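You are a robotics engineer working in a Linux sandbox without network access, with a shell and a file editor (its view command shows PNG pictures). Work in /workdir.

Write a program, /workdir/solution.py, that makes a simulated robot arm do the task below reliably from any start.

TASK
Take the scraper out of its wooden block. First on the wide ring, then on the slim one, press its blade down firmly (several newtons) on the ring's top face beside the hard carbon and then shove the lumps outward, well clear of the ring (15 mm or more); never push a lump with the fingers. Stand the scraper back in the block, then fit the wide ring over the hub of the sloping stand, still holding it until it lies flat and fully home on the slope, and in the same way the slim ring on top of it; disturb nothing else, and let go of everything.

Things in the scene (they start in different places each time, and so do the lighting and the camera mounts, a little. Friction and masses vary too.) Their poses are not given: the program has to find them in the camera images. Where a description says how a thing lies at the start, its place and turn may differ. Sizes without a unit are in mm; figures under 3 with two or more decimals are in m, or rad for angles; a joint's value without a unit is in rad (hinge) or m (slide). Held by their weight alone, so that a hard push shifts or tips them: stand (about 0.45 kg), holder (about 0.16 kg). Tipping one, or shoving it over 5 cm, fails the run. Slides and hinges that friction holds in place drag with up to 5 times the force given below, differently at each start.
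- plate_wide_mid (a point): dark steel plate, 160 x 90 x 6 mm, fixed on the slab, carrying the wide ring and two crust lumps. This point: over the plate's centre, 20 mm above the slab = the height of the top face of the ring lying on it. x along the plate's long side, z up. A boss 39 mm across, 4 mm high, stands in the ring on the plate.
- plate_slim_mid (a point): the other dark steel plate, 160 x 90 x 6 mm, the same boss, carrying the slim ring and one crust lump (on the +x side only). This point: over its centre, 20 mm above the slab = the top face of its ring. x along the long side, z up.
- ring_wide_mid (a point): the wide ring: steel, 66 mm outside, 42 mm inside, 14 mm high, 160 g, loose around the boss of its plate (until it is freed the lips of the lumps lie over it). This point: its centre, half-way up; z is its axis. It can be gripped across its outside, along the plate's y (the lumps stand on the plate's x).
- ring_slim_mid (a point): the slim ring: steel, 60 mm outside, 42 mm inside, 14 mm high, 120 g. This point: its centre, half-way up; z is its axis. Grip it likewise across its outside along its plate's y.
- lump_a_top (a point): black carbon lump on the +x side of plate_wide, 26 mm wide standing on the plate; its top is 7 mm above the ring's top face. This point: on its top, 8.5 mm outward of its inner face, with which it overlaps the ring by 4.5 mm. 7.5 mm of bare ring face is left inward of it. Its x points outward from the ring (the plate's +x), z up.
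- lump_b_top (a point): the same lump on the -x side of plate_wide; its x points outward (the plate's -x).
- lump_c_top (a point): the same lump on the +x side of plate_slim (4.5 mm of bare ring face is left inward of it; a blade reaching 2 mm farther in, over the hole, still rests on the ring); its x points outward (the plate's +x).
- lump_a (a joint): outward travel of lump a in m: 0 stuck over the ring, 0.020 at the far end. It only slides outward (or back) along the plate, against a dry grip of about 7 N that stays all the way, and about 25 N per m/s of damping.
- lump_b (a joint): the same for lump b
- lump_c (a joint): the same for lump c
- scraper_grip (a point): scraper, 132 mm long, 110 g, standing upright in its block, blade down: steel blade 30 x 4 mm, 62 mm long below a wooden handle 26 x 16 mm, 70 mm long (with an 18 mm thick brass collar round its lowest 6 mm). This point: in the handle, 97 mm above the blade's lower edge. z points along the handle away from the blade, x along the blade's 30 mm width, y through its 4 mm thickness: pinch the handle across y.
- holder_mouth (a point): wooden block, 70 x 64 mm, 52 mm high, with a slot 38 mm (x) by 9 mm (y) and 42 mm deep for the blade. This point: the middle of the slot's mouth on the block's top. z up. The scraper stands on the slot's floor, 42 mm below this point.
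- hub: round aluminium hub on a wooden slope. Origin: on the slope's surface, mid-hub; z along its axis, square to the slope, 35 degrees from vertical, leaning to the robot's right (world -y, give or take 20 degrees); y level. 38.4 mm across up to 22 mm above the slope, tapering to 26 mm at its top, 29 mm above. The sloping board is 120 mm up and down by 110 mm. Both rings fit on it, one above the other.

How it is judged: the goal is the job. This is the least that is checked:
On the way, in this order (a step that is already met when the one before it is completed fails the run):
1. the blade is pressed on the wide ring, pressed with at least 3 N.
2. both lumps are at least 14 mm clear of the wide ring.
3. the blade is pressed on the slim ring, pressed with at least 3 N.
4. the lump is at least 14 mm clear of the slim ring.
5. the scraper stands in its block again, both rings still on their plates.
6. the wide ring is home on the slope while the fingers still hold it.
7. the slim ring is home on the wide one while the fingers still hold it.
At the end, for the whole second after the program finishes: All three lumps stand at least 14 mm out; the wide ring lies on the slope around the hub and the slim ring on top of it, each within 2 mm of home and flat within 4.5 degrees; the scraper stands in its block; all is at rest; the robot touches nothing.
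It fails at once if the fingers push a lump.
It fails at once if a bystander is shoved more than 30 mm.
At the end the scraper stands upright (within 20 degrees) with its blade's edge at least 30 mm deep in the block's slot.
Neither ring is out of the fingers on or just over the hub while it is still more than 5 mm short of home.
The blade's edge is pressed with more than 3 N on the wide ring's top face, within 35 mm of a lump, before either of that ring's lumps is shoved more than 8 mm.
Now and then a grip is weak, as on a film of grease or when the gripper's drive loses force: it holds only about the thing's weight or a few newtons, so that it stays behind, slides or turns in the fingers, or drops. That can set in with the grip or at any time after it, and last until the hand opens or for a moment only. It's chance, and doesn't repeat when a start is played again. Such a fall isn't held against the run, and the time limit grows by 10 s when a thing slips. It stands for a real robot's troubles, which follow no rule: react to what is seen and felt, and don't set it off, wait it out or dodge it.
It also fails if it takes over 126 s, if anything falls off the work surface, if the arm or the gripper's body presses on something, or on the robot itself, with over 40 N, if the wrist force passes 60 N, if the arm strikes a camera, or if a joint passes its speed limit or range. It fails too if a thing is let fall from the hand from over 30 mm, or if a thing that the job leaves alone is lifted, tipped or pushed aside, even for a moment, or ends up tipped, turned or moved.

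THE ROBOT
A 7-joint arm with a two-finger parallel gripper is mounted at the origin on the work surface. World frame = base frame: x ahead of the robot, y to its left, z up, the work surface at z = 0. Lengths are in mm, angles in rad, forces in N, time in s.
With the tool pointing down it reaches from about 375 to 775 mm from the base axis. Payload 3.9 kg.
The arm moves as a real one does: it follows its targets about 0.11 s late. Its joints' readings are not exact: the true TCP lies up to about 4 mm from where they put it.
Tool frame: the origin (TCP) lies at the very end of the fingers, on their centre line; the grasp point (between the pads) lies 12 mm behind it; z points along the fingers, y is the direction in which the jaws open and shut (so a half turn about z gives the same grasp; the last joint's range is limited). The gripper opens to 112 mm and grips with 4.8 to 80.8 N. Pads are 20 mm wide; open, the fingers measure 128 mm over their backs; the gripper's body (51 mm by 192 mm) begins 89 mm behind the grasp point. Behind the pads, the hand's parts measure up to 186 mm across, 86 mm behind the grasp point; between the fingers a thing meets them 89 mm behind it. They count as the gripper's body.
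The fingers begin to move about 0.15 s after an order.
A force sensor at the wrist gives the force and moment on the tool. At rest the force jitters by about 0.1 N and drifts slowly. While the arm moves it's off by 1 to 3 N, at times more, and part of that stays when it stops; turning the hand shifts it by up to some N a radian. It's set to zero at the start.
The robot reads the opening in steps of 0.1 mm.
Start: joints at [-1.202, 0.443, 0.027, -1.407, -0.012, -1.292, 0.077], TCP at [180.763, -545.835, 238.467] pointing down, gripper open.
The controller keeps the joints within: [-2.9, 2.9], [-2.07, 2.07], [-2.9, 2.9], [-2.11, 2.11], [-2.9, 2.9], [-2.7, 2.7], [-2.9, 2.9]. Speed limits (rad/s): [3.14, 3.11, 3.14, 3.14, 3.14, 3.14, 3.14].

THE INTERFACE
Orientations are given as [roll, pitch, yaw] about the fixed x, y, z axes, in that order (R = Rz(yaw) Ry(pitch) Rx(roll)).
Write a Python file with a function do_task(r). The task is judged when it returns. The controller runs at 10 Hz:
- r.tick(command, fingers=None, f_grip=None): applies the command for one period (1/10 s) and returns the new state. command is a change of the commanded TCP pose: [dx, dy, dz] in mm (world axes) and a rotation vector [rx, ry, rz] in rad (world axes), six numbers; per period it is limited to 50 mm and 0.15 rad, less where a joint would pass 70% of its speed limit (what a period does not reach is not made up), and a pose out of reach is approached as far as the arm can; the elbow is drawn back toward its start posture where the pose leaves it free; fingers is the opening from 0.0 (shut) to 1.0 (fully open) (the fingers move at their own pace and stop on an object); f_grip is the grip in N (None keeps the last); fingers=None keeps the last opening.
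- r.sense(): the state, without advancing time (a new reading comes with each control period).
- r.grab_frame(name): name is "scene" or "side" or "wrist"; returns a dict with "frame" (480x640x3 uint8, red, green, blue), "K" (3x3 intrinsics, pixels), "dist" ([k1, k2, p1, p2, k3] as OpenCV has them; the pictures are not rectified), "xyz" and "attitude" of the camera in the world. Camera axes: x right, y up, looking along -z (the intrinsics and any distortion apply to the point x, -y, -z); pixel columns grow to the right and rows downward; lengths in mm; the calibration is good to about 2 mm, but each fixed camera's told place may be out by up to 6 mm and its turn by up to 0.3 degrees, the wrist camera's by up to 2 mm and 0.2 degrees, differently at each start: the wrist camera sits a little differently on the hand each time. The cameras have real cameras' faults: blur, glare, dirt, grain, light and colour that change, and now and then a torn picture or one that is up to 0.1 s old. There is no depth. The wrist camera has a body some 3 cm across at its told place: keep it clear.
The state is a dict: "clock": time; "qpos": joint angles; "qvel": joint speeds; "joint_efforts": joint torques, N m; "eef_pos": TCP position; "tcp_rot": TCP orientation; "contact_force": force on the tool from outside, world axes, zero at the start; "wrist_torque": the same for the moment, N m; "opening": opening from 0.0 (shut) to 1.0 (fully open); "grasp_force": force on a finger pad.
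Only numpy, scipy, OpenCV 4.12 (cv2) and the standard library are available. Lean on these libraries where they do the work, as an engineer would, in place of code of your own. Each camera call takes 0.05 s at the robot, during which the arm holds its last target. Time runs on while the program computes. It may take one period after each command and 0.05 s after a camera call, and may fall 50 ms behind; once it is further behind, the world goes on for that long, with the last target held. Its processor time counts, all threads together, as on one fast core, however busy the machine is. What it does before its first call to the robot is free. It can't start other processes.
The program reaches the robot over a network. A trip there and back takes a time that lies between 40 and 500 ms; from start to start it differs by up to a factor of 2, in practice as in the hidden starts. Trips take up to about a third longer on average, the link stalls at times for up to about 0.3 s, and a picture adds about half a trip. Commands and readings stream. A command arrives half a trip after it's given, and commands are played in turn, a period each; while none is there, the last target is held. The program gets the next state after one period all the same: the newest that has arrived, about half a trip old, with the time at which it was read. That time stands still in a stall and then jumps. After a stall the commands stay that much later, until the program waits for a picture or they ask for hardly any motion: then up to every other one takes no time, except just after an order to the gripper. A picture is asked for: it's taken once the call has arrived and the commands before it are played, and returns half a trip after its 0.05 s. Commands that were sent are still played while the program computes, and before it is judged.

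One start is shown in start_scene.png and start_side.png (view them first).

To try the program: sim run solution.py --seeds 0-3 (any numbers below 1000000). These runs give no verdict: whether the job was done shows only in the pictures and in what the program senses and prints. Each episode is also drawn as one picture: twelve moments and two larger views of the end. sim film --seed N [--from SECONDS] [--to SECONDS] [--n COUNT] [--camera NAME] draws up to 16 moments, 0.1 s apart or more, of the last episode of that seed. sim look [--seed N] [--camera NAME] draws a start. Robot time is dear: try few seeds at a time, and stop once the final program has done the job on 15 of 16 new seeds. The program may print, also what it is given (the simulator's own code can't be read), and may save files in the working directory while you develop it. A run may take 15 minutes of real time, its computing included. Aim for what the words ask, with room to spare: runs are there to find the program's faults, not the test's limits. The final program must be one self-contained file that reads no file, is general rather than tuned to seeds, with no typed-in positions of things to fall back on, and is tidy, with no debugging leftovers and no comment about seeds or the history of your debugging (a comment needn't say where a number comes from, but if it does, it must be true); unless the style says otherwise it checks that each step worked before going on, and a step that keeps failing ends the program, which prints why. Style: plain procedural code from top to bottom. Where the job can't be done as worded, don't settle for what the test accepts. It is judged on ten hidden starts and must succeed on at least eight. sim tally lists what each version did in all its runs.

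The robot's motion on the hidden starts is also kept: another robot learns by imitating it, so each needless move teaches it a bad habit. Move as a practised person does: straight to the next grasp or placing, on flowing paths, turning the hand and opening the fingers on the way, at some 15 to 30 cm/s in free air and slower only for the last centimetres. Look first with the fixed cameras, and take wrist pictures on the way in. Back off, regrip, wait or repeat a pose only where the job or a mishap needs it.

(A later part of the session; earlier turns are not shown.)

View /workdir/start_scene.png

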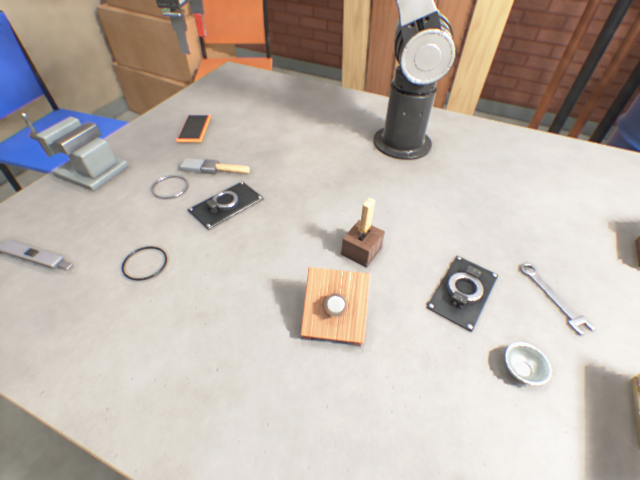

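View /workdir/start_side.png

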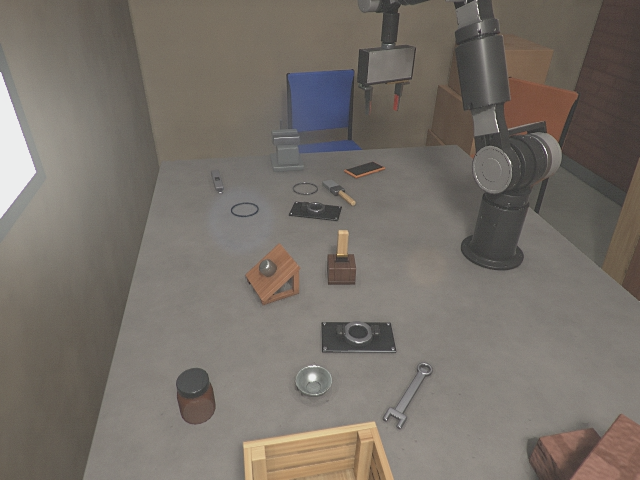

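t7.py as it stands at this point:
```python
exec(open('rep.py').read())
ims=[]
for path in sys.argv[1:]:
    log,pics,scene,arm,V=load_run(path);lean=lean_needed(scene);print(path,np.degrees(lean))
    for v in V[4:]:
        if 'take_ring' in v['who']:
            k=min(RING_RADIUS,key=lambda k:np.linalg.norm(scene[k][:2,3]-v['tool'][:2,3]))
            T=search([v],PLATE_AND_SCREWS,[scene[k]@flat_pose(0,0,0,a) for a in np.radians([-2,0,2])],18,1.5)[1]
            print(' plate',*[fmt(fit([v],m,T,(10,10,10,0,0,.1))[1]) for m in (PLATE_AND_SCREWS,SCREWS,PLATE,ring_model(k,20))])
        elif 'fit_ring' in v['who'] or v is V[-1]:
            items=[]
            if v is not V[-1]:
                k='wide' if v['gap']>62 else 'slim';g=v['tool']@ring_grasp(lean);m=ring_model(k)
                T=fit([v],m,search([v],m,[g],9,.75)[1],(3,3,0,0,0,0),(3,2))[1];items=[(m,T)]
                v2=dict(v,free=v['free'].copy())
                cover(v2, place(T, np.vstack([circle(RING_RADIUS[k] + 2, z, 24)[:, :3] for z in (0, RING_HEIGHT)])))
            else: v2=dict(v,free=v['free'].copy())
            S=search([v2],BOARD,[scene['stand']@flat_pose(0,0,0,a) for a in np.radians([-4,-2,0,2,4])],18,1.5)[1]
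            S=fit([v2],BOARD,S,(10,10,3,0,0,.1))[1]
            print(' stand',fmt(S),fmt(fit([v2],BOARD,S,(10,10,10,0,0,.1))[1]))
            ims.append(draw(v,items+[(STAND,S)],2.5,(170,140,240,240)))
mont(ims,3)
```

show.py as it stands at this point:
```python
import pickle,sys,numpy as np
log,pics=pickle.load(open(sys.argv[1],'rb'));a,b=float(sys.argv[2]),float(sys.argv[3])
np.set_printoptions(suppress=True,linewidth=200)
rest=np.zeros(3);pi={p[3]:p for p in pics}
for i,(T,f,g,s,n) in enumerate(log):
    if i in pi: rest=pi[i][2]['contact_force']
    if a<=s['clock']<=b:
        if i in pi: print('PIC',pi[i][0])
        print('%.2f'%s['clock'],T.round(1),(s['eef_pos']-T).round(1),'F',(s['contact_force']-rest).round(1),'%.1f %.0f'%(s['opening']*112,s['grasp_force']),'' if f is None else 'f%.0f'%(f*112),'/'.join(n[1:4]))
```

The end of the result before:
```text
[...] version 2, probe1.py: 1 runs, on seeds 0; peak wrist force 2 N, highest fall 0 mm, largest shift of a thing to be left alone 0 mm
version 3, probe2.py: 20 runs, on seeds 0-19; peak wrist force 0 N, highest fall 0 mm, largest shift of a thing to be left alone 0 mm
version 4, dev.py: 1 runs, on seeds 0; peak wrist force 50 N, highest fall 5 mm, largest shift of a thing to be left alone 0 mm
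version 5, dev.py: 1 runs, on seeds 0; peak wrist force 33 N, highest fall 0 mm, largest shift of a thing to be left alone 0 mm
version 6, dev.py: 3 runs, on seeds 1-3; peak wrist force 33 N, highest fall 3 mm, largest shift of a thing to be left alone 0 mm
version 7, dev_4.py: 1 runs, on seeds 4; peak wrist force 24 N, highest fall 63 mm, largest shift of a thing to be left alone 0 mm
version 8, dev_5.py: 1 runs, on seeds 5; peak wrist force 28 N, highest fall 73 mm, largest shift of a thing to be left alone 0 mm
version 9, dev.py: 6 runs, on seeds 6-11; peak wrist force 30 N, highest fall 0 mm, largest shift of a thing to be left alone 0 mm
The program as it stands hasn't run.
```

```bash
cd /workdir && sed -n 320,595p task.py
```

```bash
cd /workdir && cat out.txt | head -150; python t7.py runs/r23801044592.pkl
```

```text

# ---------------------------------------------------------------- moving among the things

def obstacles(arm, scene):
    """Points on the things that the hand must not brush."""
    points = [place(scene["holder"], grid((-35, 0, 35), (-32, 0, 32), (25, BLOCK_TOP))),
              place(scene["stand"] @ HUB, grid(np.linspace(-60, 60, 7), np.linspace(-55, 55, 7), (0,))),
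              place(scene["stand"] @ HUB, grid((-14, 14), (-14, 14), (HUB_HEIGHT,))),
              place(scene["stand"], grid((-50, 0, 50), (-52, 52), (12,))),
              place(scene["stand"], grid((-50,), (-52, 52), (35, 60)))]
    if arm["held"] != "scraper":
        points.append(place(scene["holder"], grid((-16, 16), (-11, 11), np.linspace(60, 142, 6))))
    for kind in RING_RADIUS:
        points.append(place(scene[kind], grid((-66, -47, 47, 66), (-13, 0, 13), (15, 27))))
    for kind in scene["on plates"]:
        points.append(place(scene[kind], circle(RING_RADIUS[kind], RING_TOP, 12)[:, :3]))
    return np.vstack(points)


def clearance(arm, hand, opening, points):
    """Least distance from the hand, and what it carries, to the points."""
    own = np.eye(4)
    parts = [(own, (0, 0, -160), (26, 96, 62)), (own, (77, 19, -192), (20, 20, 20)), (own, (0, 0, -320), (50, 50, 100))]
    for side in (-1, 1):
        parts += [(own, (0, side * (opening / 2 + 5), -20), (11, 5, 20)),
                  (own, (0, side * (opening / 2 + 12), -65), (15, 12, 35))]
    if arm["held"] == "scraper":
        parts.append((arm["grasp"], (0, 0, 66), (15, 9, 66)))
    elif arm["held"]:
        parts.append((arm["grasp"], (0, 0, 7), (31, 31, 7)))
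    local = place(np.linalg.inv(tool_pose(hand)), points)
    outside = [np.abs((local - T[:3, 3]) @ T[:3, :3] - centre) - half for T, centre, half in parts]
    return np.linalg.norm(np.maximum(outside, 0), axis=2).min()


def travel(arm, scene, goal, straight=0.0, opening=None):
    """Go to the goal on the lowest arc that clears the things, first rising straight up by so many mm."""
    start, points = arm["hand"], obstacles(arm, scene)
    width = opening or gap(arm)
    wanted = min(25 if arm["held"] == "scraper" else 18, clearance(arm, goal, width, points) - 2)
    lowest = start[2] + straight + 25 if straight else min(start[2], goal[2])
    best = (-np.inf, None)
    for height, share in itertools.product(lowest + np.arange(0, 200, 18), (0.7, 1.0)):
        over = start + share * (goal - start)
        over[2] = height
        stops = [(shifted(start, UP * (height - start[2])), height - start[2] - straight)] if height > start[2] else []
        stops += [(over, 80)] if height > goal[2] + 5 and height >= start[2] else []
        path = flowing_path(start, stops + [(goal, 0)], 280)
        margin = np.inf
        for hand in path:
            stretch, gone = wrist_place(hand)[0], np.linalg.norm(hand[:2] - start[:2])
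            margin = min(margin, FARTHEST - stretch, stretch - NEAREST + 4,
                         clearance(arm, hand, width, points) - min(wanted, gone - 2))
        best = max(best, (margin, path), key=lambda item: item[0])
        if margin >= 0:
            break
    print("travel margin %.1f top %.0f n %d/%d" % (best[0], best[1][:, 2].max(), len(best[1]), len(paced(start, best[1]))))  #D
    for hand in paced(start, best[1]):
        step(arm, hand, opening)


def best_hand(arm, scene, options, opening):
    """Of the (cost, hand pose) options, the cheapest pose that is in reach and free; crowding is a cost too."""
    points = obstacles(arm, scene)
    options = [(cost, clearance(arm, hand, opening, points), hand) for cost, hand in options]
    for cost, room, hand in sorted(options, key=lambda option: option[0] + max(12 - option[1], 0)):
        if room > 1 and reachable(hand) and wrist_place(shifted(hand, UP * 55))[0] < FARTHEST:
            print("best hand cost %.1f room %.0f" % (cost, room), np.degrees(hand[3:]).round())  #D
            return hand
    return None


def floor_under(scene, point, margin):
    """The height of the plate's top if the point is on one, or within the margin of one; else of the table."""
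    for kind in RING_RADIUS:
        if np.all(np.abs(place(np.linalg.inv(scene[kind]), point)[:2]) < (80 + margin, 45 + margin)):
            return PLATE_TOP + scene[kind][2, 3]
    return 0.0


def survey(arm, scene):
    """Rise over the place where a thing was lost, and take a picture with each camera."""
    spot = arm["lost at"][:2]
    radius, bearing = np.linalg.norm(spot), np.arctan2(spot[1], spot[0])
    yaw = bearing + np.clip(arm["hand"][5] - bearing, -2, 2)
    travel(arm, scene, hand_for(np.r_[spot * np.clip(radius, 430, 700) / radius, 185], yaw), opening=90)
    return [wrist_view(arm)] + fixed_views(arm, scene)


# ---------------------------------------------------------------- the scraper

def collar_offset(view, scraper):
    """How far (mm, along the scraper's x) its brass collar lies from where this pose would put it."""
    steps = np.arange(-12, 12.1, 0.25)
    points = grid((16,), (-7, -5.5, 5.5, 7), (62,))[:, None] + steps[:, None] * (1, 0, 0)
    yellow = sample(view["yellow"], project(view, place(scraper, points))).mean(0)
    return steps[4 + np.argmax(yellow[:-8] - yellow[8:])]


def take_scraper(arm, scene):
    yaw = nearest_yaw(yaw_of(scene["holder"]), 0)
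    above = hand_for(place(scene["holder"], (0, 0, 165)), yaw)
    travel(arm, scene, above, straight=max(140 - arm["hand"][2], 0), opening=46)
    view, scene["holder"] = look(arm, HOLDER, scene["holder"], 0, enough=0.4)
    if "corrections" not in scene:
        align_fixed_cameras(scene)
    yaw = nearest_yaw(yaw_of(scene["holder"]), yaw)
    scraper = flat_pose(*scene["holder"][:2, 3], SLOT_FLOOR, yaw)
    print("collar at take", collar_offset(view, scraper))  #D
    scraper = scraper @ pose((np.clip(collar_offset(view, scraper), -4, 4), 0, 0))
    glide(arm, hand_for(place(scraper, (0, 0, 75)), yaw), speed=160, guard=10)
    grip_thing(arm, "scraper", 16, 80)
    along, _, length = place(np.linalg.inv(measured(arm)), scraper[:3, 3])
    arm["grasp"] = pose((along, 0, length), turn("x", np.pi))
    arm["firm"], arm["touched"] = 50.0, False


def scraper_in_hand(arm, views):
    """The scraper's pose in the tool frame, as seen: it can only slide and turn between the pads."""
    tool, pads = views[0]["tool"], pose((0, 0, -20), turn("x", np.pi / 2))
    model = moved(np.linalg.inv(pads) @ arm["grasp"], SCRAPER)
    along = (np.linalg.inv(pads) @ arm["grasp"])[:3, 2]
    results = []
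    for slide, angle in itertools.product(np.arange(-48, 17, 8), np.radians(np.arange(-21, 22, 3.5))):
        guess = tool @ pads @ flat_pose(0, 0, 0, angle) @ pose(along * slide)
        score, T = search(views, model, [guess], 4, 1)
        results.append((score - 0.001 * abs(slide) - 0.15 * abs(angle), T))
    met, T = fit(views, model, max(results, key=lambda item: item[0])[1], (3, 3, 0.4, 0, 0, 0.04))
    grasp = np.linalg.inv(tool) @ T @ np.linalg.inv(pads) @ arm["grasp"]
    print("scraper in hand %.2f" % met, (np.linalg.inv(arm["grasp"]) @ grasp)[:3, 3].round(1), np.degrees(cv2.Rodrigues((np.linalg.inv(arm["grasp"]) @ grasp)[:3, :3])[0].ravel()).round(1))  #D
    return grasp


def look_past_scraper(arm, model, guess, z_slack):
    """Look at a thing while checking that the scraper still sits in the fingers as it did."""
    def check(view):
        scraper = view["tool"] @ arm["grasp"]
        print("collar", collar_offset(view, scraper))  #D
        if abs(collar_offset(view, scraper)) > 3:
            raise Mishap("the scraper has moved in the fingers")
        cover(view, place(scraper, grid((-18, 18), (-10, 10), (58, 132))))

    return look(arm, model, guess, z_slack, check, enough=0.45)


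def ring_radius_seen(view, plate):
    radii = np.arange(25, 38, 0.25)
    angles = np.radians(np.r_[40:141:5, 220:321:5])
    rays = np.c_[np.cos(angles), np.sin(angles), 0 * angles]
    pixels = project(view, place(plate, rays[:, None] * radii[:, None] + UP * RING_TOP))
    light = sample(view["light"], pixels)[sample(view["free"], pixels).all(1)]
    return radii[3 + np.argmax(np.abs(light[:, 6:] - light[:, :-6]).mean(0))]


def press_blade(arm, distance):
    """Lower the blade on to the ring and check that it presses firmly. Returns the TCP's height."""
    if not feel(arm, -UP, distance, 2.5 if arm["touched"] else 3.5, 2.2):
        raise Mishap("the blade does not meet the ring")
    firm = 0
    for _ in range(15):
        firm += load(arm)[2] > 5
        if firm == 2:
            return arm["state"]["eef_pos"][2]
        strain = arm["state"]["eef_pos"][2] - arm["hand"][2]
        step(arm, shifted(arm["hand"], -UP * 0.25 * (strain < 1.4)))
    give_way(arm, UP * 2)
    raise Mishap("the blade gives way under the pressure")


def shove(arm, scene, lump, face, out, level):
    """Push the lump, whose inner face started at the point face, to its end stop, with the TCP at the
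    given level. Returns how far the blade has got and whether a lump resisted it."""
    sent, drag = [0.0] * 5, scene["drag"].get(lump, 0.0)
    step(arm, np.r_[arm["hand"][:2], level, arm["hand"][3:]])
    try:
        for count in range(120):
            gone = (place(measured(arm), arm["grasp"][:3, 3]) - face) @ out + 2
            push = -load(arm) @ out
            if 4 < gone < LUMP_TRAVEL - 3:
                scene["drag"][lump] = drag = max(drag, push)
            stopped = gone > LUMP_TRAVEL - 2.5 and push > max(drag, 7) + 3.5
            if stopped or gone > LUMP_TRAVEL + 6 or np.linalg.norm(load(arm)) > 47:
                break
            if gap(arm) > arm["width"] + 2.5:
                raise Mishap("the scraper prises the fingers apart")
            # Commands show in the readings some five periods later; the arm sags under the push.
            sent.append(np.clip(0.3 * (LUMP_TRAVEL + 1 - gone - sum(sent[-5:])), 0.8 if push < 25 else 0.5, 2.0))
            low = level - arm["state"]["eef_pos"][2] + max(load(arm)[2], 0) / 10 if count > 4 else 0
            step(arm, shifted(arm["hand"], out * sent[-1] + UP * np.clip(0.15 * low, -0.4, 0.4)))
    finally:
        give_way(arm, 3 * (UP - out))
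    print("shove gone %.1f drag %.1f push %.1f" % (gone, drag, push))  #D
    return gone, push > 4


def scrape(arm, scene, kind, straight):
    """Clear what is left of one ring's lumps."""
    edge = arm["grasp"][:3, 3]
    for _ in range(2):
        yaw = nearest_yaw(yaw_of(scene[kind]) + np.pi / 2, np.clip(arm["hand"][5], -1, 1))
        travel(arm, scene, hand_for(place(scene[kind], (0, 0, 62)), yaw, local=edge), straight)
        view, plate = look_past_scraper(arm, PLATE_AND_SCREWS, scene[kind], 4)
        scene[kind] = plate
        print("radius", kind, ring_radius_seen(view, plate))  #D
        if scene["drag"] or ring_radius_seen(view, plate) > 31.7:
            break
        scene["wide"], scene["slim"], straight = scene["slim"], scene["wide"], 0
    else:
        raise Failure("neither plate carries the wide ring")
    if scene["lumps"][kind] is None:
        scores = [search([view], loaded_plate(kind), [T], 1, 0.5, 0.5)[0] for T in (plate, plate @ HALF_TURN)]
        print("side", np.round(scores, 2))  #D
        scene["lumps"][kind] = [1 if scores[0] > scores[1] else -1]

    yaw = nearest_yaw(yaw_of(plate) + np.pi / 2, yaw)
    face = RING_RADIUS[kind] - LIP
    lumps, approach = scene["lumps"][kind], []
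    while lumps:
        out = lumps[0] * plate[:3, 0]
        lean_back = np.radians(5) * np.sign(out @ turn("z", yaw)[:, 1])
        spot = hand_for(place(plate, (0, 0, RING_TOP)) + out * (face - 5.5), yaw, roll=lean_back, local=edge)
        window = 2.0 if arm["touched"] else 3.5
        glide(arm, *approach, (shifted(spot, UP * 13), 10), shifted(spot, UP * window), speed=120)
        touch = press_blade(arm, 2 * window + 3)
        print("touch %.1f" % (touch - spot[2]), load(arm).round(1))  #D
        if touch > spot[2] + window + 1.5:
            give_way(arm, UP * 5)
            raise Mishap("the blade has come down on something too early")
        edge[2] += touch - spot[2]
        arm["touched"] = True
        gone, resisted = shove(arm, scene, (kind, lumps[0]), plate[:3, 3] + out * face, out, touch + 1.5)
        if not resisted and kind == "slim":
            lumps[0] *= -1
        if not resisted or not LUMP_TRAVEL - 2.5 < gone < LUMP_TRAVEL + 6:
            raise Mishap("the lump has not been pushed to its stop")
        lumps.pop(0)
        approach = [(shifted(arm["hand"], UP * 9 - out * 4), 5)]


def hand_over_slot(arm, scene, height, yaw):
    """The hand pose that holds the scraper upright with its edge at this height, turned near to the yaw."""
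    tools = [scene["holder"] @ pose((0, 0, height)) @ spin @ np.linalg.inv(arm["grasp"]) for spin in (np.eye(4), HALF_TURN)]
    return min((hand_at(tool, yaw) for tool in tools), key=lambda hand: abs(hand[5] - yaw))


def let_go_in_slot(arm, distance, speed):
    """Lower the blade the last mm on to the slot's floor and open the fingers."""
    touched = feel(arm, -UP, distance, speed, 2)
    depth = BLOCK_TOP - place(measured(arm), arm["grasp"][:3, 3])[2]
    print("floor", touched, "%.1f" % depth, load(arm).round(1))  #D
    give_way(arm)
    if depth < 30:
        raise Mishap("the blade has stuck in the slot")
    arm["lost at"] = arm["state"]["eef_pos"]
    release(arm, arm["width"] + 26)
    if not touched:
        raise Mishap("the blade did not meet the slot's floor")


def return_scraper(arm, scene):
    """Stand the scraper in the block. The grip is eased, so that on a miss the scraper gives way."""
    arm["firm"] = 0.0
    travel(arm, scene, hand_over_slot(arm, scene, BLOCK_TOP + 25, 0), 8)
    _, scene["holder"] = look_past_scraper(arm, BLOCK, scene["holder"], 0)
    glide(arm, (hand_over_slot(arm, scene, BLOCK_TOP + 11, 0), 6), hand_over_slot(arm, scene, SLOT_FLOOR + 3, 0),
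          speed=60, guard=9, grip=15)
    let_go_in_slot(arm, 8, 4)


def return_slipped_scraper(arm, scene, yaw):
    """Stand the scraper in the block when it may have moved in the fingers, feeling for the slot."""
    arm["firm"] = 0.0
    edge_height = place(tool_pose(arm["hand"]), arm["grasp"][:3, 3])[2]
    travel(arm, scene, hand_over_slot(arm, scene, BLOCK_TOP + 65, yaw), max(85 - edge_height, 0))
    arm["grasp"] = scraper_in_hand(arm, [wrist_view(arm)] + fixed_views(arm, scene))
    over = hand_over_slot(arm, scene, BLOCK_TOP + 9, yaw)
```

```text
seed 6: ran (61.68 s, 0.67 s of it while the program computed)
  peaks (forces smoothed over 0.04 s; joint_speed as a share of its limit): {'wrist_N': 23.8, 'joint_speed': 0.45}
  printed:
    first 0.56 0.71 0.53
    mount 1.00 [1.  1.  0.9]
    travel margin 6.9 top 238 n 29/29
    look 0.43 [-4.6 -1.1  0. ] -1.0 t=5.0
    collar at take -0.5
    gap 15.7 force 80 [ 0.3  0.1 -0.8]
    travel margin 2.0 top 190 n 23/24
    collar 0.5
    screws 1.00 [-0.1 -0.2  0.4]
    look 0.90 [-5.2 -2.6  0.9] 0.5 t=9.9
    radius wide 32.75
    touch -1.6 [-1.4 -0.8  8.2]
    shove gone 21.7 drag 13.2 push 17.7
    touch 0.4 [-1.1  0.6  8.2]
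    shove gone 20.6 drag 14.1 push 18.8
    travel margin 0.7 top 187 n 26/26
    collar 1.75
    screws 1.00 [-0.3 -0.4 -0.1]
    look 0.82 [-4.4 -3.3  1.2] -0.1 t=25.2
    radius slim 29.5
    side [0.74 0.63]
    touch -0.8 [-2.2  0.9 12.9]
    shove gone 21.6 drag 13.5 push 17.1
    travel margin 1.9 top 150 n 19/19
    collar 0.75
    look 0.43 [-1.4  0.5  0. ] 1.3 t=33.5
    collar 1.5
    look 0.41 [-1.6  0.6  0. ] 1.5 t=34.0
    floor True 40.4 [-0.2  0.   2.2]
    best hand cost 0.1 room 33 [  0. -10.   9.]
    travel margin 11.3 top 171 n 23/23
    screws 1.00 [-0.1  0.1  1.5]
    look 1.00 [ 0.7 -0.9 -1.6] -0.1 t=40.0
    ring 0.88 [-0.4 -0.1  6. ]
    gap 65.6 force 45 [-0.  -0.  -0.5]
    ring grasp [-0.4  0.   0.8]
    travel margin 4.0 top 112 n 17/17
    look 0.57 [-4.2  0.9  1.2] -1.2 t=44.1
    wide ring, at 46 s: something is in the way
    look 0.66 [ 2.5 -1.4 -0.1] -0.7 t=47.8
    wide ring, at 49 s: something is in the way
    look 0.66 [ 2.7 -1.1 -0.2] -0.2 t=51.3
    wide ring, at 53 s: something is in the way
    look 0.64 [ 2.8 -1.1  0.1] -0.5 t=54.9
    wide ring, at 57 s: something is in the way
    look 0.63 [ 2.7 -0.9  0. ] -0.1 t=58.5
    wide ring, at 60 s: something is in the way
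    stopped: the wide ring cannot be brought home
    saved runs/r23801044592.pkl clock 60.2
seed 7: ran (63.28 s, 0.68 s of it while the program computed)
  peaks (forces smoothed over 0.04 s; joint_speed as a share of its limit): {'wrist_N': 26.55, 'joint_speed': 0.47}
  printed:
    first 0.46 0.70 0.56
    mount 1.00 [ 1.1  2.2 -0.2]
    travel margin 6.7 top 238 n 26/26
    look 0.50 [-1.9 -4.3  0. ] -1.1 t=5.2
    collar at take 0.0
    gap 15.7 force 80 [ 0.3  0.  -1. ]
    travel margin 2.0 top 172 n 19/19
    collar -0.5
    screws 1.00 [-0.1  0.3  0.4]
    look 0.83 [-4.6 -1.7  1.3] 0.2 t=9.7
    radius wide 33.0
    touch -2.3 [-1.9  0.9 12. ]
    shove gone 21.8 drag 13.2 push 17.0
    touch 0.5 [0.6 1.1 7.2]
    shove gone 20.5 drag 13.4 push 17.5
    travel margin 2.0 top 150 n 24/24
    collar 1.5
    screws 1.00 [0.1 0.3 0.7]
    look 0.87 [-6.2 -2.9  0.9] -0.3 t=25.4
    radius slim 30.0
    side [0.76 0.65]
    touch -0.3 [-1.4  0.2  9.4]
    shove gone 22.0 drag 13.5 push 17.0
    travel margin 1.9 top 150 n 18/19
    collar 1.25
    look 0.61 [-0.4 -0.2  0. ] -0.1 t=33.7
    floor True 40.3 [-0.5  0.3 10.1]
    best hand cost 0.8 room 43 [ 0. -5. 13.]
    travel margin 11.8 top 171 n 21/22
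    screws 1.00 [-0.2 -0.1  1.8]
    look 0.93 [ 1.7 -0.2 -1.5] 0.0 t=39.8
    ring 0.91 [-0.1 -0.1  6. ]
    gap 65.2 force 45 [ 0.  -0.1 -1.7]
    ring grasp [0.1 0.  0.7]
    travel margin 0.5 top 112 n 18/19
    look 0.58 [-1.4 -0.2  2.3] -1.2 t=44.3
    seat True 0.1 [ 3.7 -0.5  8.1] 12
    best hand cost 0.5 room 41 [ 0. -5.  9.]
    travel margin 5.0 top 121 n 19/19
       off [ 2.3 -1.2  4.4] [-0.1 -0.5  0. ]
    screws 1.00 [-0.1 -0.2  0.9]
    look 0.99 [ 1.8 -0.3 -1.4] 0.1 t=51.2
    ring 0.80 [-0.1  0.1  6. ]
    gap 58.9 force 45 [-0.1  0.4  6.3]
    ring grasp [1.2 0.  0.6]
    travel margin 3.8 top 129 n 20/20
    look 0.59 [-2.6 -1.1  0.1] -1.2 t=55.8
    seat True 0.1 [ 4.1 -0.8  9.5] 12
    saved runs/r23803908778.pkl clock 61.7
seed 8: ran (66.75 s, 0.83 s of it while the program computed)
  peaks (forces smoothed over 0.04 s; joint_speed as a share of its limit): {'wrist_N': 23.96, 'joint_speed': 0.45}
  printed:
    first 0.40 0.68 0.55
    mount 0.94 [ 1.3  2.3 -0.4]
    travel margin 6.9 top 238 n 24/24
    look 0.72 [-6.5  2.4  0. ] 0.2 t=4.7
    collar at take 0.5
    gap 15.7 force 80 [ 0.2 -0.2 -1.4]
    travel margin 2.0 top 172 n 23/23
    collar 0.25
    screws 1.00 [-0.3 -0.   0.9]
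    look 0.92 [-4.4  7.9  1.1] -0.2 t=9.4
    radius wide 33.5
    touch -1.8 [-2.2 -1.  10. ]
    shove gone 22.4 drag 13.5 push 17.9
    touch 0.6 [-0.9  0.2  9.7]
    shove gone 19.9 drag 13.2 push 17.5
    travel margin 2.0 top 169 n 27/27
    collar 1.25
    screws 1.00 [0.  0.1 0.6]
    look 0.93 [-8.4  0.9  0.9] -0.5 t=24.9
    radius slim 30.25
    side [0.84 0.67]
    touch -0.7 [-1.3  2.6 14.1]
    shove gone 22.2 drag 12.8 push 16.6
    travel margin 1.8 top 150 n 26/26
    collar 0.5
    look 0.93 [-0.1 -0.1  0. ] -0.3 t=33.3
    floor True 40.4 [-1.   1.1  2.8]
    wide ring, at 36 s: the hand cannot get at the ring
    travel margin 0.2 top 185 n 21/21
    block now 0.56 was 0.56 [0. 0. 0.]
    ring places [(np.float64(0.21), [635.0, -78.0, 53.0]), (np.float64(0.85), [423.0, 196.0, 7.0]), (np.float64(0.38), [594.0, 424.0, 0.0]), (np.float64(0.25), [441.0, -74.0, 0.0]), (np.float64(0.28), [729.0, -317.0, 0.0]), (np.float64(0.2), [375.0, 172.0, 7.0])]
    best hand cost 2.8 room 15 [   0.  -12. -105.]
    travel margin 42.2 top 185 n 19/19
    look 0.99 [-0.4  0.2  0. ] -2.7 t=42.3
    gap 65.6 force 45 [-2.4  0.5 10.1]
    ring grasp [-0.6  0.  -0.6]
    travel margin 0.7 top 132 n 28/31
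    look 0.72 [-1.6  8.2  2.6] 0.8 t=48.9
    seat True 1.0 [ 5.4  2.3 12.3] 12
    best hand cost 1.5 room 39 [  0. -12. -44.]
    travel margin 5.0 top 121 n 22/22
    screws 1.00 [-0.1 -0.3  0.6]
    look 0.80 [ 1.5 -0.2 -0.1] -0.1 t=55.7
runs/r23801044592.pkl 10.0
 plate (577.7 268.2 -2.3 8.9) (577.6 268.2 -0.3 8.8) (577.6 268.2 -2.7 8.8) (576.9 268.2 -2.9 8.4)
 stand (605.0 89.6 1.2 4.8) (605.0 89.5 1.3 4.8)
 stand (607.5 88.4 1.0 4.1) (607.5 88.4 1.1 4.1)
 stand (610.2 87.5 0.9 3.9) (610.3 87.4 0.9 3.9)
 stand (613.0 86.6 0.8 3.4) (613.1 86.5 0.9 3.4)
 stand (615.8 85.8 0.9 3.3) (615.9 85.8 1.0 3.3)
```

View /workdir/m.png

```bash
cd /workdir && python show.py runs/r23801044592.pkl 43 50; sed -n 150,300p out.txt
```

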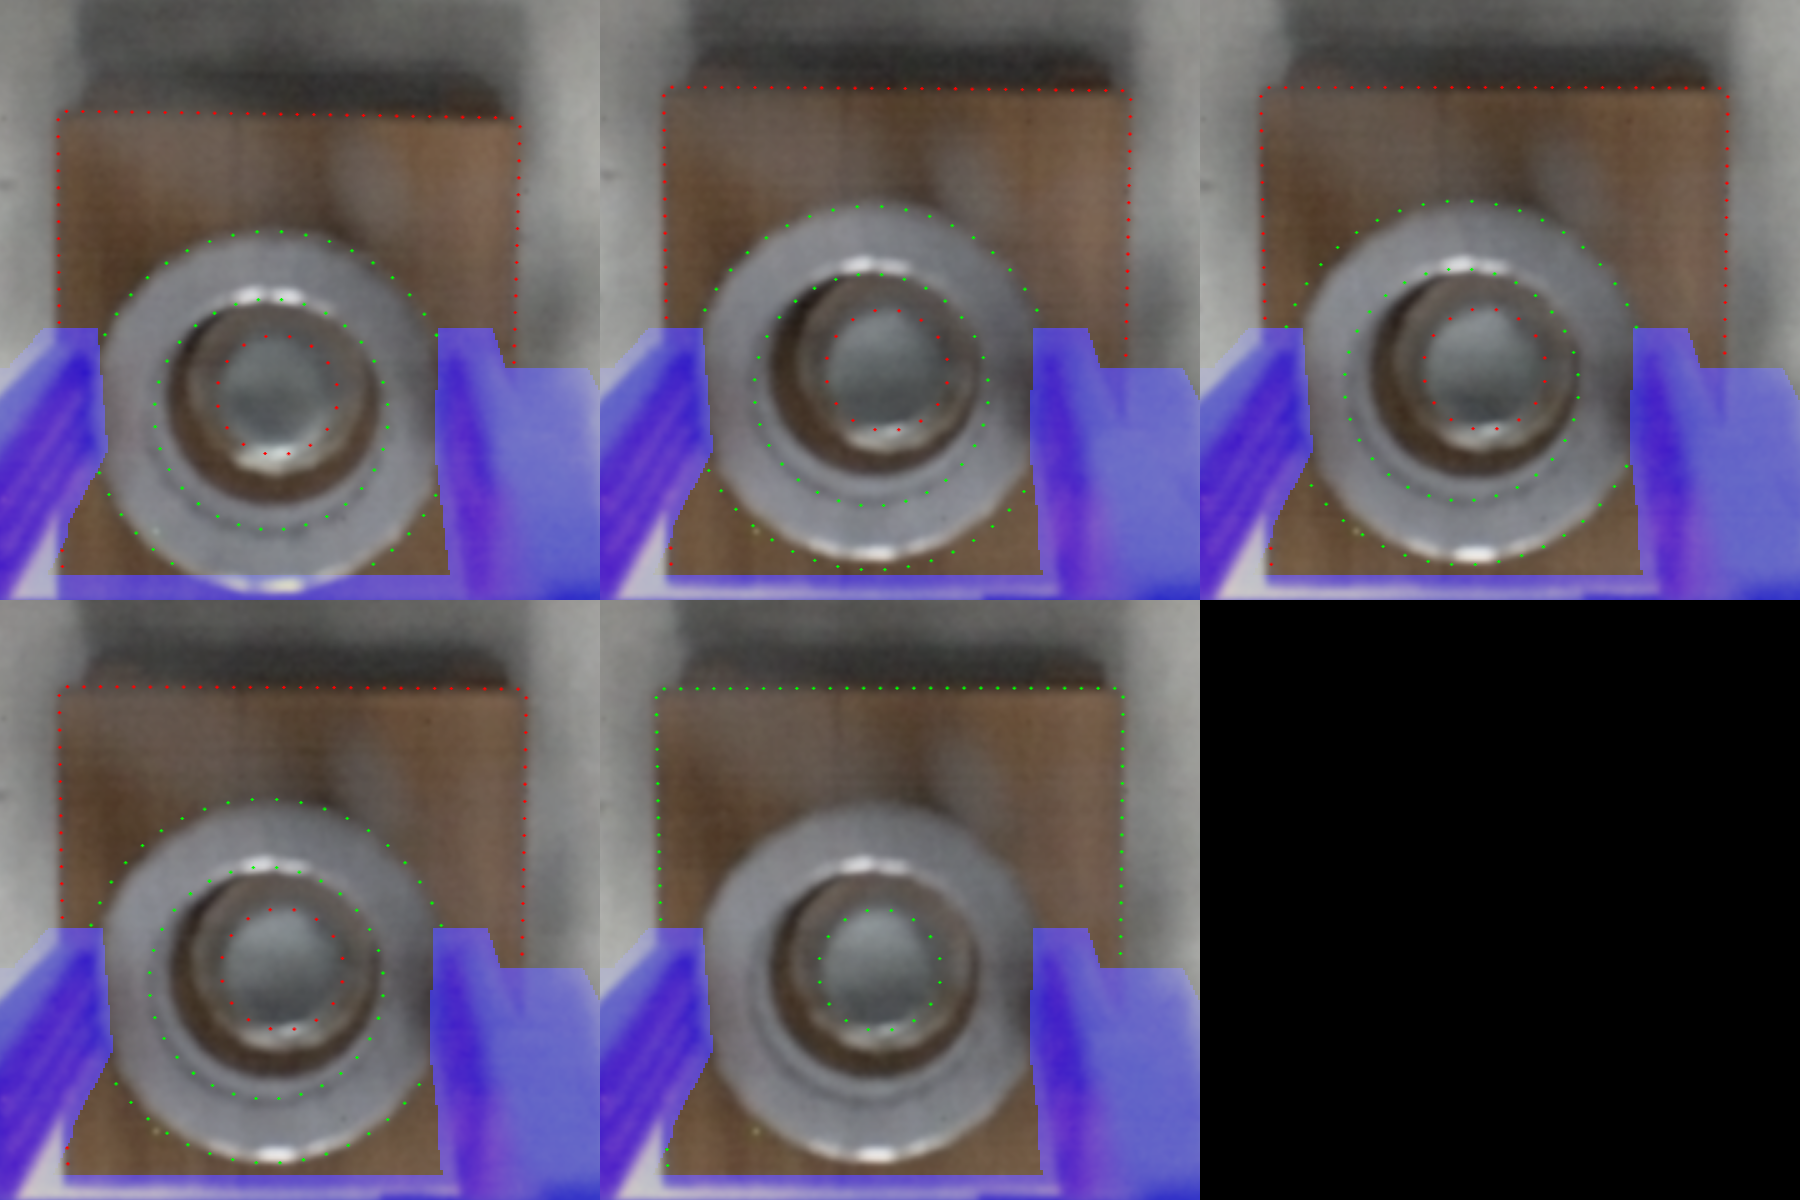

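```text
43.08 [632.3 120.9 104.7] [-33.   88.   10.5] F [-1.6  0.9 -1. ] 65.6 45  travel/fit_ring/mount_ring
43.17 [638.3 104.2 100.6] [-30.3  80.9  13.9] F [-0.7  0.3 -1. ] 65.6 45  travel/fit_ring/mount_ring
43.27 [641.5  95.4  98.1] [-25.4  67.6  14.8] F [-1.5  0.5 -0.7] 65.6 45  travel/fit_ring/mount_ring
43.38 [642.4  92.8  97.4] [-15.6  41.7  12.1] F [ 1.4  0.9 -0.2] 65.6 45  travel/fit_ring/mount_ring
43.48 [642.5  92.6  97.4] [-8.1 21.   7.1] F [ 0.5 -1.1  0.8] 65.6 45  travel/fit_ring/mount_ring
43.58 [642.5  92.6  97.4] [-3.7  7.4  1.9] F [ 0.9 -0.5 -1.1] 65.6 45  hold/wrist_view/look
43.59 [642.5  92.6  97.4] [-3.2  5.6  1.2] F [ 0.3 -0.5 -0.2] 65.6 45  hold/wrist_view/look
PIC wrist
44.22 [642.3  92.6  97.2] [0.2 0.  1.1] F [-0.  -0.2 -0.1] 65.6 45  glide/fit_ring/mount_ring
44.32 [640.7  92.5  95.8] [1.9 0.2 2.6] F [-0.1 -0.2 -0.3] 65.6 45  glide/fit_ring/mount_ring
44.42 [637.8  92.3  93.4] [4.8 0.5 5. ] F [-0.1  0.2 -0.1] 66.3 20  glide/fit_ring/mount_ring
44.52 [634.7  92.   90.8] [7.9 0.6 7.5] F [0.5 0.1 0.1] 66.3 20  glide/fit_ring/mount_ring
44.62 [631.6  91.8  88. ] [ 8.6 -0.2  6.7] F [ 0.1  0.1 -0.3] 66.3 20  glide/fit_ring/mount_ring
44.72 [628.9  91.6  85. ] [ 8.4 -0.4  5.6] F [ 0.3 -0.6 -0.5] 66.3 20  glide/fit_ring/mount_ring
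44.82 [626.7  91.4  81.9] [7.6 1.4 6.9] F [ 0.5  0.1 -0.1] 66.3 20  glide/fit_ring/mount_ring
44.92 [624.4  91.2  78.6] [7.  1.1 8.9] F [-0.4  0.  -0.3] 66.3 20  glide/fit_ring/mount_ring
45.02 [622.1  91.   75.3] [ 7.2  0.5 10.3] F [ 0.4 -0.3  0.1] 63.9 20  glide/fit_ring/mount_ring
45.12 [619.8  90.8  72. ] [ 7.   0.3 10.6] F [ 0.4 -0.4  0.5] 63.9 20  glide/fit_ring/mount_ring
45.20 [617.5  90.6  68.7] [ 7.4  0.4 11.8] F [-0.1  0.6  4.9] 63.9 20  glide/fit_ring/mount_ring
45.33 [615.2  90.4  65.5] [ 6.7  0.6 11. ] F [-1.7  0.2  1.6] 63.9 20  glide/fit_ring/mount_ring
45.42 [613.2  90.2  62.5] [ 6.5  0.6 10.6] F [-1.8  0.3  1.8] 63.9 20  glide/fit_ring/mount_ring
45.52 [612.   90.1  60.9] [5.3 0.5 8.6] F [-1.7  0.4  2.1] 63.9 20  glide/fit_ring/mount_ring
45.62 [611.8  90.1  60.5] [3.7 0.1 6. ] F [-1.5  0.9  1.8] 63.9 20  glide/fit_ring/mount_ring
45.72 [611.8  90.1  60.5] [ 2.  -0.2  3.4] F [ 2.8  3.2 13.5] 63.9 20  glide/fit_ring/mount_ring
45.83 [612.8  90.   63.7] [ 1.  -0.1  0.1] F [ 3.3  1.9 14.1] 63.9 20  give_way/glide/fit_ring
45.92 [613.8  89.9  66.9] [-0.   0.  -3.1] F [ 3.8  2.4 14.7] 63.9 20  give_way/glide/fit_ring
46.02 [613.8  89.9  66.9] [-0.  -0.1 -3.1] F [ 1.9  3.8 12.8] 63.9 20  brake/mount_ring/do_task
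46.12 [613.8  89.9  66.9] [-0.2 -0.6 -3. ] F [0.9 2.4 6.2] 63.9 20  brake/mount_ring/do_task
46.22 [613.8  89.9  67. ] [-0.6 -1.7 -1.7] F [ 0.2 -0.3 -0.1] 63.9 20  glide/fit_ring/mount_ring
46.31 [614.8  90.   68.2] [-1.3 -1.9 -1.5] F [ 0.  -0.3  0.1] 63.9 20  glide/fit_ring/mount_ring
46.42 [617.2  90.2  71.4] [-3.5 -1.4 -4.1] F [-0.  -0.1 -0.2] 63.9 20  glide/fit_ring/mount_ring
46.52 [620.7  90.6  75.9] [-6.7 -1.3 -7.8] F [-0.3 -0.4 -0.3] 63.9 20  glide/fit_ring/mount_ring
46.62 [624.4  90.9  80.6] [ -9.1  -1.4 -10.3] F [-0.6 -0.1 -0.8] 63.9 20  glide/fit_ring/mount_ring
46.71 [628.1  91.3  85.4] [-10.4  -1.5 -11.1] F [-0.6  0.2 -0.2] 63.9 20  glide/fit_ring/mount_ring
46.83 [631.7  91.7  90.1] [ -9.9  -1.3 -10.4] F [ 0.  -0.5  0.1] 63.9 20  glide/fit_ring/mount_ring
46.92 [635.2  92.   94.5] [-10.4  -1.3 -11.7] F [ 0.5 -0.3 -0.9] 63.9 20  glide/fit_ring/mount_ring
47.02 [637.5  92.3  97.5] [ -9.2  -1.2 -10.8] F [-0.2 -0.8 -0.4] 63.9 20  glide/fit_ring/mount_ring
47.12 [638.3  92.3  98.5] [-6.5 -1.  -7.7] F [ 0.1 -0.3 -0.6] 63.9 20  glide/fit_ring/mount_ring
47.23 [638.3  92.3  98.6] [-3.2 -0.6 -3.9] F [ 0.1 -0.2  0.1] 63.9 20  glide/fit_ring/mount_ring
47.32 [638.3  92.3  98.6] [-1.1 -0.4 -1.2] F [ 0.1 -0.3 -0.1] 63.9 20  hold/wrist_view/look
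47.41 [638.3  92.3  98.6] [-0.1 -0.3  0. ] F [ 0.  -0.   0.1] 63.9 20  hold/wrist_view/look
PIC wrist
47.88 [638.2  92.3  98.3] [ 0.2 -0.3  0.8] F [-0.2  0.1  0.1] 63.9 20  glide/fit_ring/mount_ring
47.98 [637.   91.8  95.9] [1.4 0.2 3.2] F [-0.   0.   0.1] 63.9 20  glide/fit_ring/mount_ring
48.08 [635.4  91.2  92.3] [3.  0.8 6.8] F [-0.1  0.   0. ] 63.9 20  glide/fit_ring/mount_ring
48.18 [633.5  90.5  88.5] [ 4.9  1.5 10.6] F [-0.1  0.3  0.3] 63.9 20  glide/fit_ring/mount_ring
48.27 [631.6  90.1  85.1] [ 5.9  1.3 12.3] F [-0.4 -0.2  1. ] 63.9 20  glide/fit_ring/mount_ring
48.38 [629.5  90.   82.1] [5.7 0.9 8.6] F [-0.3 -0.6  0.5] 63.9 20  glide/fit_ring/mount_ring
48.48 [627.2  89.8  78.8] [5.5 1.5 6.9] F [-0.2  0.4 -0. ] 63.9 20  glide/fit_ring/mount_ring
48.58 [624.9  89.6  75.5] [6.1 0.7 8. ] F [ 0.   0.2 -0.1] 63.9 20  glide/fit_ring/mount_ring
48.68 [622.6  89.5  72.2] [6.8 0.2 9.5] F [-0.1 -0.1  0.8] 63.9 20  glide/fit_ring/mount_ring
48.78 [620.3  89.3  68.9] [ 6.7  0.3 10.8] F [-0.4  1.1  5.6] 63.9 20  glide/fit_ring/mount_ring
48.88 [618.   89.1  65.7] [ 6.8  0.4 11.6] F [-1.7  0.5  1.9] 63.9 20  glide/fit_ring/mount_ring
48.96 [615.9  89.   62.6] [ 7.2  0.2 11.3] F [-1.5  0.5  1.9] 63.9 20  glide/fit_ring/mount_ring
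49.08 [614.6  88.9  60.8] [ 5.6 -0.1  8.8] F [-2.   0.8  2. ] 63.9 20  glide/fit_ring/mount_ring
49.18 [614.3  88.9  60.4] [ 3.8 -0.3  5.9] F [-1.7  0.5  1.4] 63.9 20  glide/fit_ring/mount_ring
49.27 [614.3  88.9  60.4] [ 2.1 -0.5  3.5] F [ 1.   2.4 10.1] 63.9 20  glide/fit_ring/mount_ring
49.36 [615.4  88.6  63.7] [ 1.  -0.3  0.2] F [ 2.6  3.  13.7] 63.9 20  give_way/glide/fit_ring
49.48 [616.4  88.3  66.9] [-0.   0.  -3.2] F [ 3.3  3.  15.2] 63.9 20  give_way/glide/fit_ring
49.56 [616.4  88.3  66.9] [-0.1  0.  -3.2] F [ 3.2  2.6 14.1] 63.9 20  brake/mount_ring/do_task
49.67 [616.4  88.3  66.9] [-0.   0.  -3.1] F [2.2 2.2 9.8] 63.9 20  brake/mount_ring/do_task
49.77 [616.5  88.3  67.1] [-0.4 -0.3 -1.7] F [-0.8  0.1  0. ] 63.9 20  glide/fit_ring/mount_ring
49.88 [617.4  88.4  68.2] [-1.2 -0.7 -1.2] F [-0.1  0.2  0. ] 63.9 20  glide/fit_ring/mount_ring
49.98 [619.9  88.7  71.4] [-3.4 -1.4 -3.5] F [-0.1  0.1 -0.2] 63.9 20  glide/fit_ring/mount_ring
    look 0.80 [ 1.5 -0.2 -0.1] -0.1 t=55.7
    ring 0.94 [ 0.3 -0.2  6. ]
    gap 58.6 force 45 [ 0.1 -0.2  0.1]
    ring grasp [-0.5  0.   0.6]
    travel margin 4.0 top 132 n 23/23
    look 0.69 [-1.9  0.   0.2] 0.2 t=60.4
    seat True 2.3 [3.6 1.7 8.3] 12
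    saved runs/r23806750475.pkl clock 65.2
seed 9: ran (64.08 s, 0.64 s of it while the program computed)
  peaks (forces smoothed over 0.04 s; joint_speed as a share of its limit): {'wrist_N': 27.5, 'joint_speed': 0.49}
  printed:
    first 0.45 0.61 0.59
    mount 1.00 [ 0.8  0.9 -0.4]
    travel margin 6.8 top 238 n 31/31
    look 0.65 [-8.5 -6.7  0. ] 1.6 t=5.3
    collar at take -0.5
    gap 15.7 force 80 [ 0.  -0.2 -1.2]
    travel margin 2.0 top 172 n 24/25
    collar 1.0
    screws 1.00 [-0.1 -0.2  0.2]
    look 0.88 [ -6.2 -13.3   0.8] -0.9 t=10.3
    radius wide 33.25
    touch -1.3 [-0.8  0.2  9.5]
    shove gone 21.2 drag 12.8 push 16.7
    touch 0.3 [-0.4  0.8  8.9]
    shove gone 21.1 drag 13.4 push 17.6
    travel margin 2.0 top 169 n 30/30
    collar 1.5
    screws 1.00 [-0.1 -0.1  0.3]
    look 0.91 [-5.7 -8.5  0.8] -0.3 t=25.7
    radius slim 30.25
    side [0.8  0.65]
    touch -0.4 [-1.2 -0.5  7.4]
    shove gone 21.1 drag 13.5 push 17.2
    travel margin 1.8 top 151 n 18/18
    collar 0.75
    look 0.91 [0.  0.4 0. ] 0.0 t=33.6
    floor True 40.8 [-1.1  0.4  7.8]
    best hand cost 0.9 room 27 [  0. -25.  10.]
    travel margin 11.5 top 171 n 25/25
    screws 1.00 [0.1 0.2 0.7]
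    look 0.81 [ 1.4 -0.2 -0.1] -0.0 t=39.8
    ring 0.88 [-0.2 -0.3  6. ]
    gap 63.9 force 45 [ 0.  -0.4 -0.4]
    ring grasp [0.  0.  0.5]
    travel margin 2.3 top 116 n 25/25
    look 0.75 [-2.2 -6.6  2.2] 0.3 t=44.6
    seat True 2.8 [ 4.4 -0.1 10. ] 12
    best hand cost 1.8 room 14 [  0. -25. -38.]
    travel margin 7.0 top 123 n 23/24
    screws 1.00 [0.2 0.3 0.1]
    look 0.87 [ 0.6 -2.6  0.8] 0.0 t=51.2
    ring 0.73 [-0.1  0.6  6. ]
    gap 58.0 force 45 [-0.2  0.4  0.8]
    ring grasp [-0.4  0.   0.2]
    travel margin 4.0 top 135 n 24/25
       off [ 0.2 -0.8  3.5] [-0.  -0.3 -0. ]
    look 0.71 [-1.2 -0.5 -0.1] -0.0 t=56.0
    seat True -3.1 [ 3.8 -0.6  8.4] 13
    saved runs/r23813274027.pkl clock 62.6
seed 10: ran (67.06 s, 0.62 s of it while the program computed)
  peaks (forces smoothed over 0.04 s; joint_speed as a share of its limit): {'wrist_N': 24.57, 'joint_speed': 0.5}
  printed:
    first 0.46 0.56 0.58
    mount 0.96 [ 1.9  2.9 -1.4]
    travel margin 6.4 top 238 n 33/33
    look 0.51 [-7.1 -7.3  0. ] 1.5 t=6.3
    collar at take 1.5
    gap 15.7 force 80 [ 0.1 -0.1 -0.9]
    travel margin 2.0 top 172 n 22/24
    collar 1.25
    screws 1.00 [-0.4 -0.4 -0.2]
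    look 0.93 [-5.3 -5.3  1. ] -0.5 t=11.6
    radius wide 33.0
    touch -1.4 [-2.2 -0.4 10.7]
    shove gone 21.6 drag 13.4 push 16.9
    touch 0.4 [-0.9 -0.5  9.1]
    shove gone 20.6 drag 12.1 push 16.1
    travel margin 2.0 top 136 n 24/24
    collar 1.5
    screws 0.95 [-0.4 -0.5 -1.1]
    look 0.85 [-6.1 -6.   0.6] -0.1 t=26.8
    radius slim 29.75
    side [0.78 0.7 ]
    touch -0.2 [-1.3  1.1  9. ]
    shove gone 21.6 drag 12.7 push 17.1
    travel margin 1.7 top 151 n 22/24
       off [1.5 2.6 3.3] [ 0.2 -0.4  0.1]
    collar 0.0
    look 0.67 [-0.2  0.7  0. ] 0.3 t=35.5
    floor True 41.2 [-1.3  0.7  8.4]
    best hand cost 5.2 room 15 [  0. -25. 154.]
    travel margin 6.4 top 171 n 27/31
    screws 1.00 [-0.4  0.2 -0.7]
    look 0.95 [0.5 0.4 2.4] 0.2 t=42.7
    ring 0.62 [ 0.  -0.2  6. ]
    gap 63.5 force 45 [-1.1 -0.2  3.9]
    ring grasp [0.1 0.  0.4]
    travel margin 4.0 top 191 n 34/35
    look 0.85 [-2.7 -3.3  1. ] -0.1 t=48.9
    seat True 4.7 [ 4.5  0.1 10. ] 12
    best hand cost 0.4 room 36 [  0. -25.   5.]
    travel margin 8.3 top 123 n 18/19
       off [ 1.9 -1.6  4.8] [-0.2 -0.4  0.2]
    screws 1.00 [-0.3  0.2  0.8]
    look 0.91 [ 0.8  0.1 -0.7] -0.3 t=55.0
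    ring 0.84 [-0.1 -0.5  6. ]
    gap 58.2 force 45 [-0.1 -0.  -0.3]
    ring grasp [-0.3  0.   0.5]
    travel margin 3.2 top 133 n 20/21
    look 0.90 [-0.9 -0.8  0.5] 0.2 t=59.9
    seat True 2.6 [ 4.6 -0.5  9.5] 12
    saved runs/r23881883744.pkl clock 65.4
seed 11: ran (66.88 s, 0.85 s of it while the program computed)
  peaks (forces smoothed over 0.04 s; joint_speed as a share of its limit): {'wrist_N': 30.13, 'joint_speed': 0.45}
  printed:
    first 0.34 0.72 0.49
    mount 1.00 [ 2.3  0.9 -1.1]
    travel margin 6.6 top 238 n 25/25
    look 0.44 [-6.9  1.1  0. ] -0.2 t=4.8
    collar at take 1.25
    gap 15.7 force 80 [ 0.   0.3 -1.4]
    travel margin 2.0 top 172 n 22/23
    collar -0.5
    screws 1.00 [-0.6 -0.6 -1.1]
    look 0.65 [-4.5 -0.5  1.2] -0.6 t=9.6
    radius wide 33.25
    touch -1.9 [-1.8 -0.2  8.4]
    shove gone 20.8 drag 12.0 push 15.7
    touch 0.4 [ 0.3 -0.9  7.4]
    shove gone 21.2 drag 11.8 push 16.7
    travel margin 2.0 top 169 n 25/25
    collar 0.5
    screws 1.00 [0.4 0.2 0.3]
    look 0.86 [-5.8 -4.4  1.4] -2.9 t=24.5
    radius slim 30.25
    side [0.85 0.69]
    touch -0.5 [-1.2  2.5 13.6]
    shove gone 20.9 drag 13.2 push 17.2
    travel margin 1.9 top 150 n 18/18
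    collar 0.5
    look 0.77 [-1.  -0.3  0. ] -0.2 t=32.3
    floor True 40.0 [-0.4  0.3  6.4]
    best hand cost 0.5 room 43 [  0.  -5. -11.]
    travel margin 11.3 top 171 n 22/22
    screws 1.00 [-0.  -0.3  0.2]
    look 0.84 [ 0.1 -1.3 -0.7] -0.1 t=38.2
    ring 0.88 [ 0.1 -0.2  6. ]
    gap 65.3 force 45 [0.  0.  1.1]
    ring grasp [0.2 0.  0.5]
    travel margin 4.0 top 112 n 18/18
```

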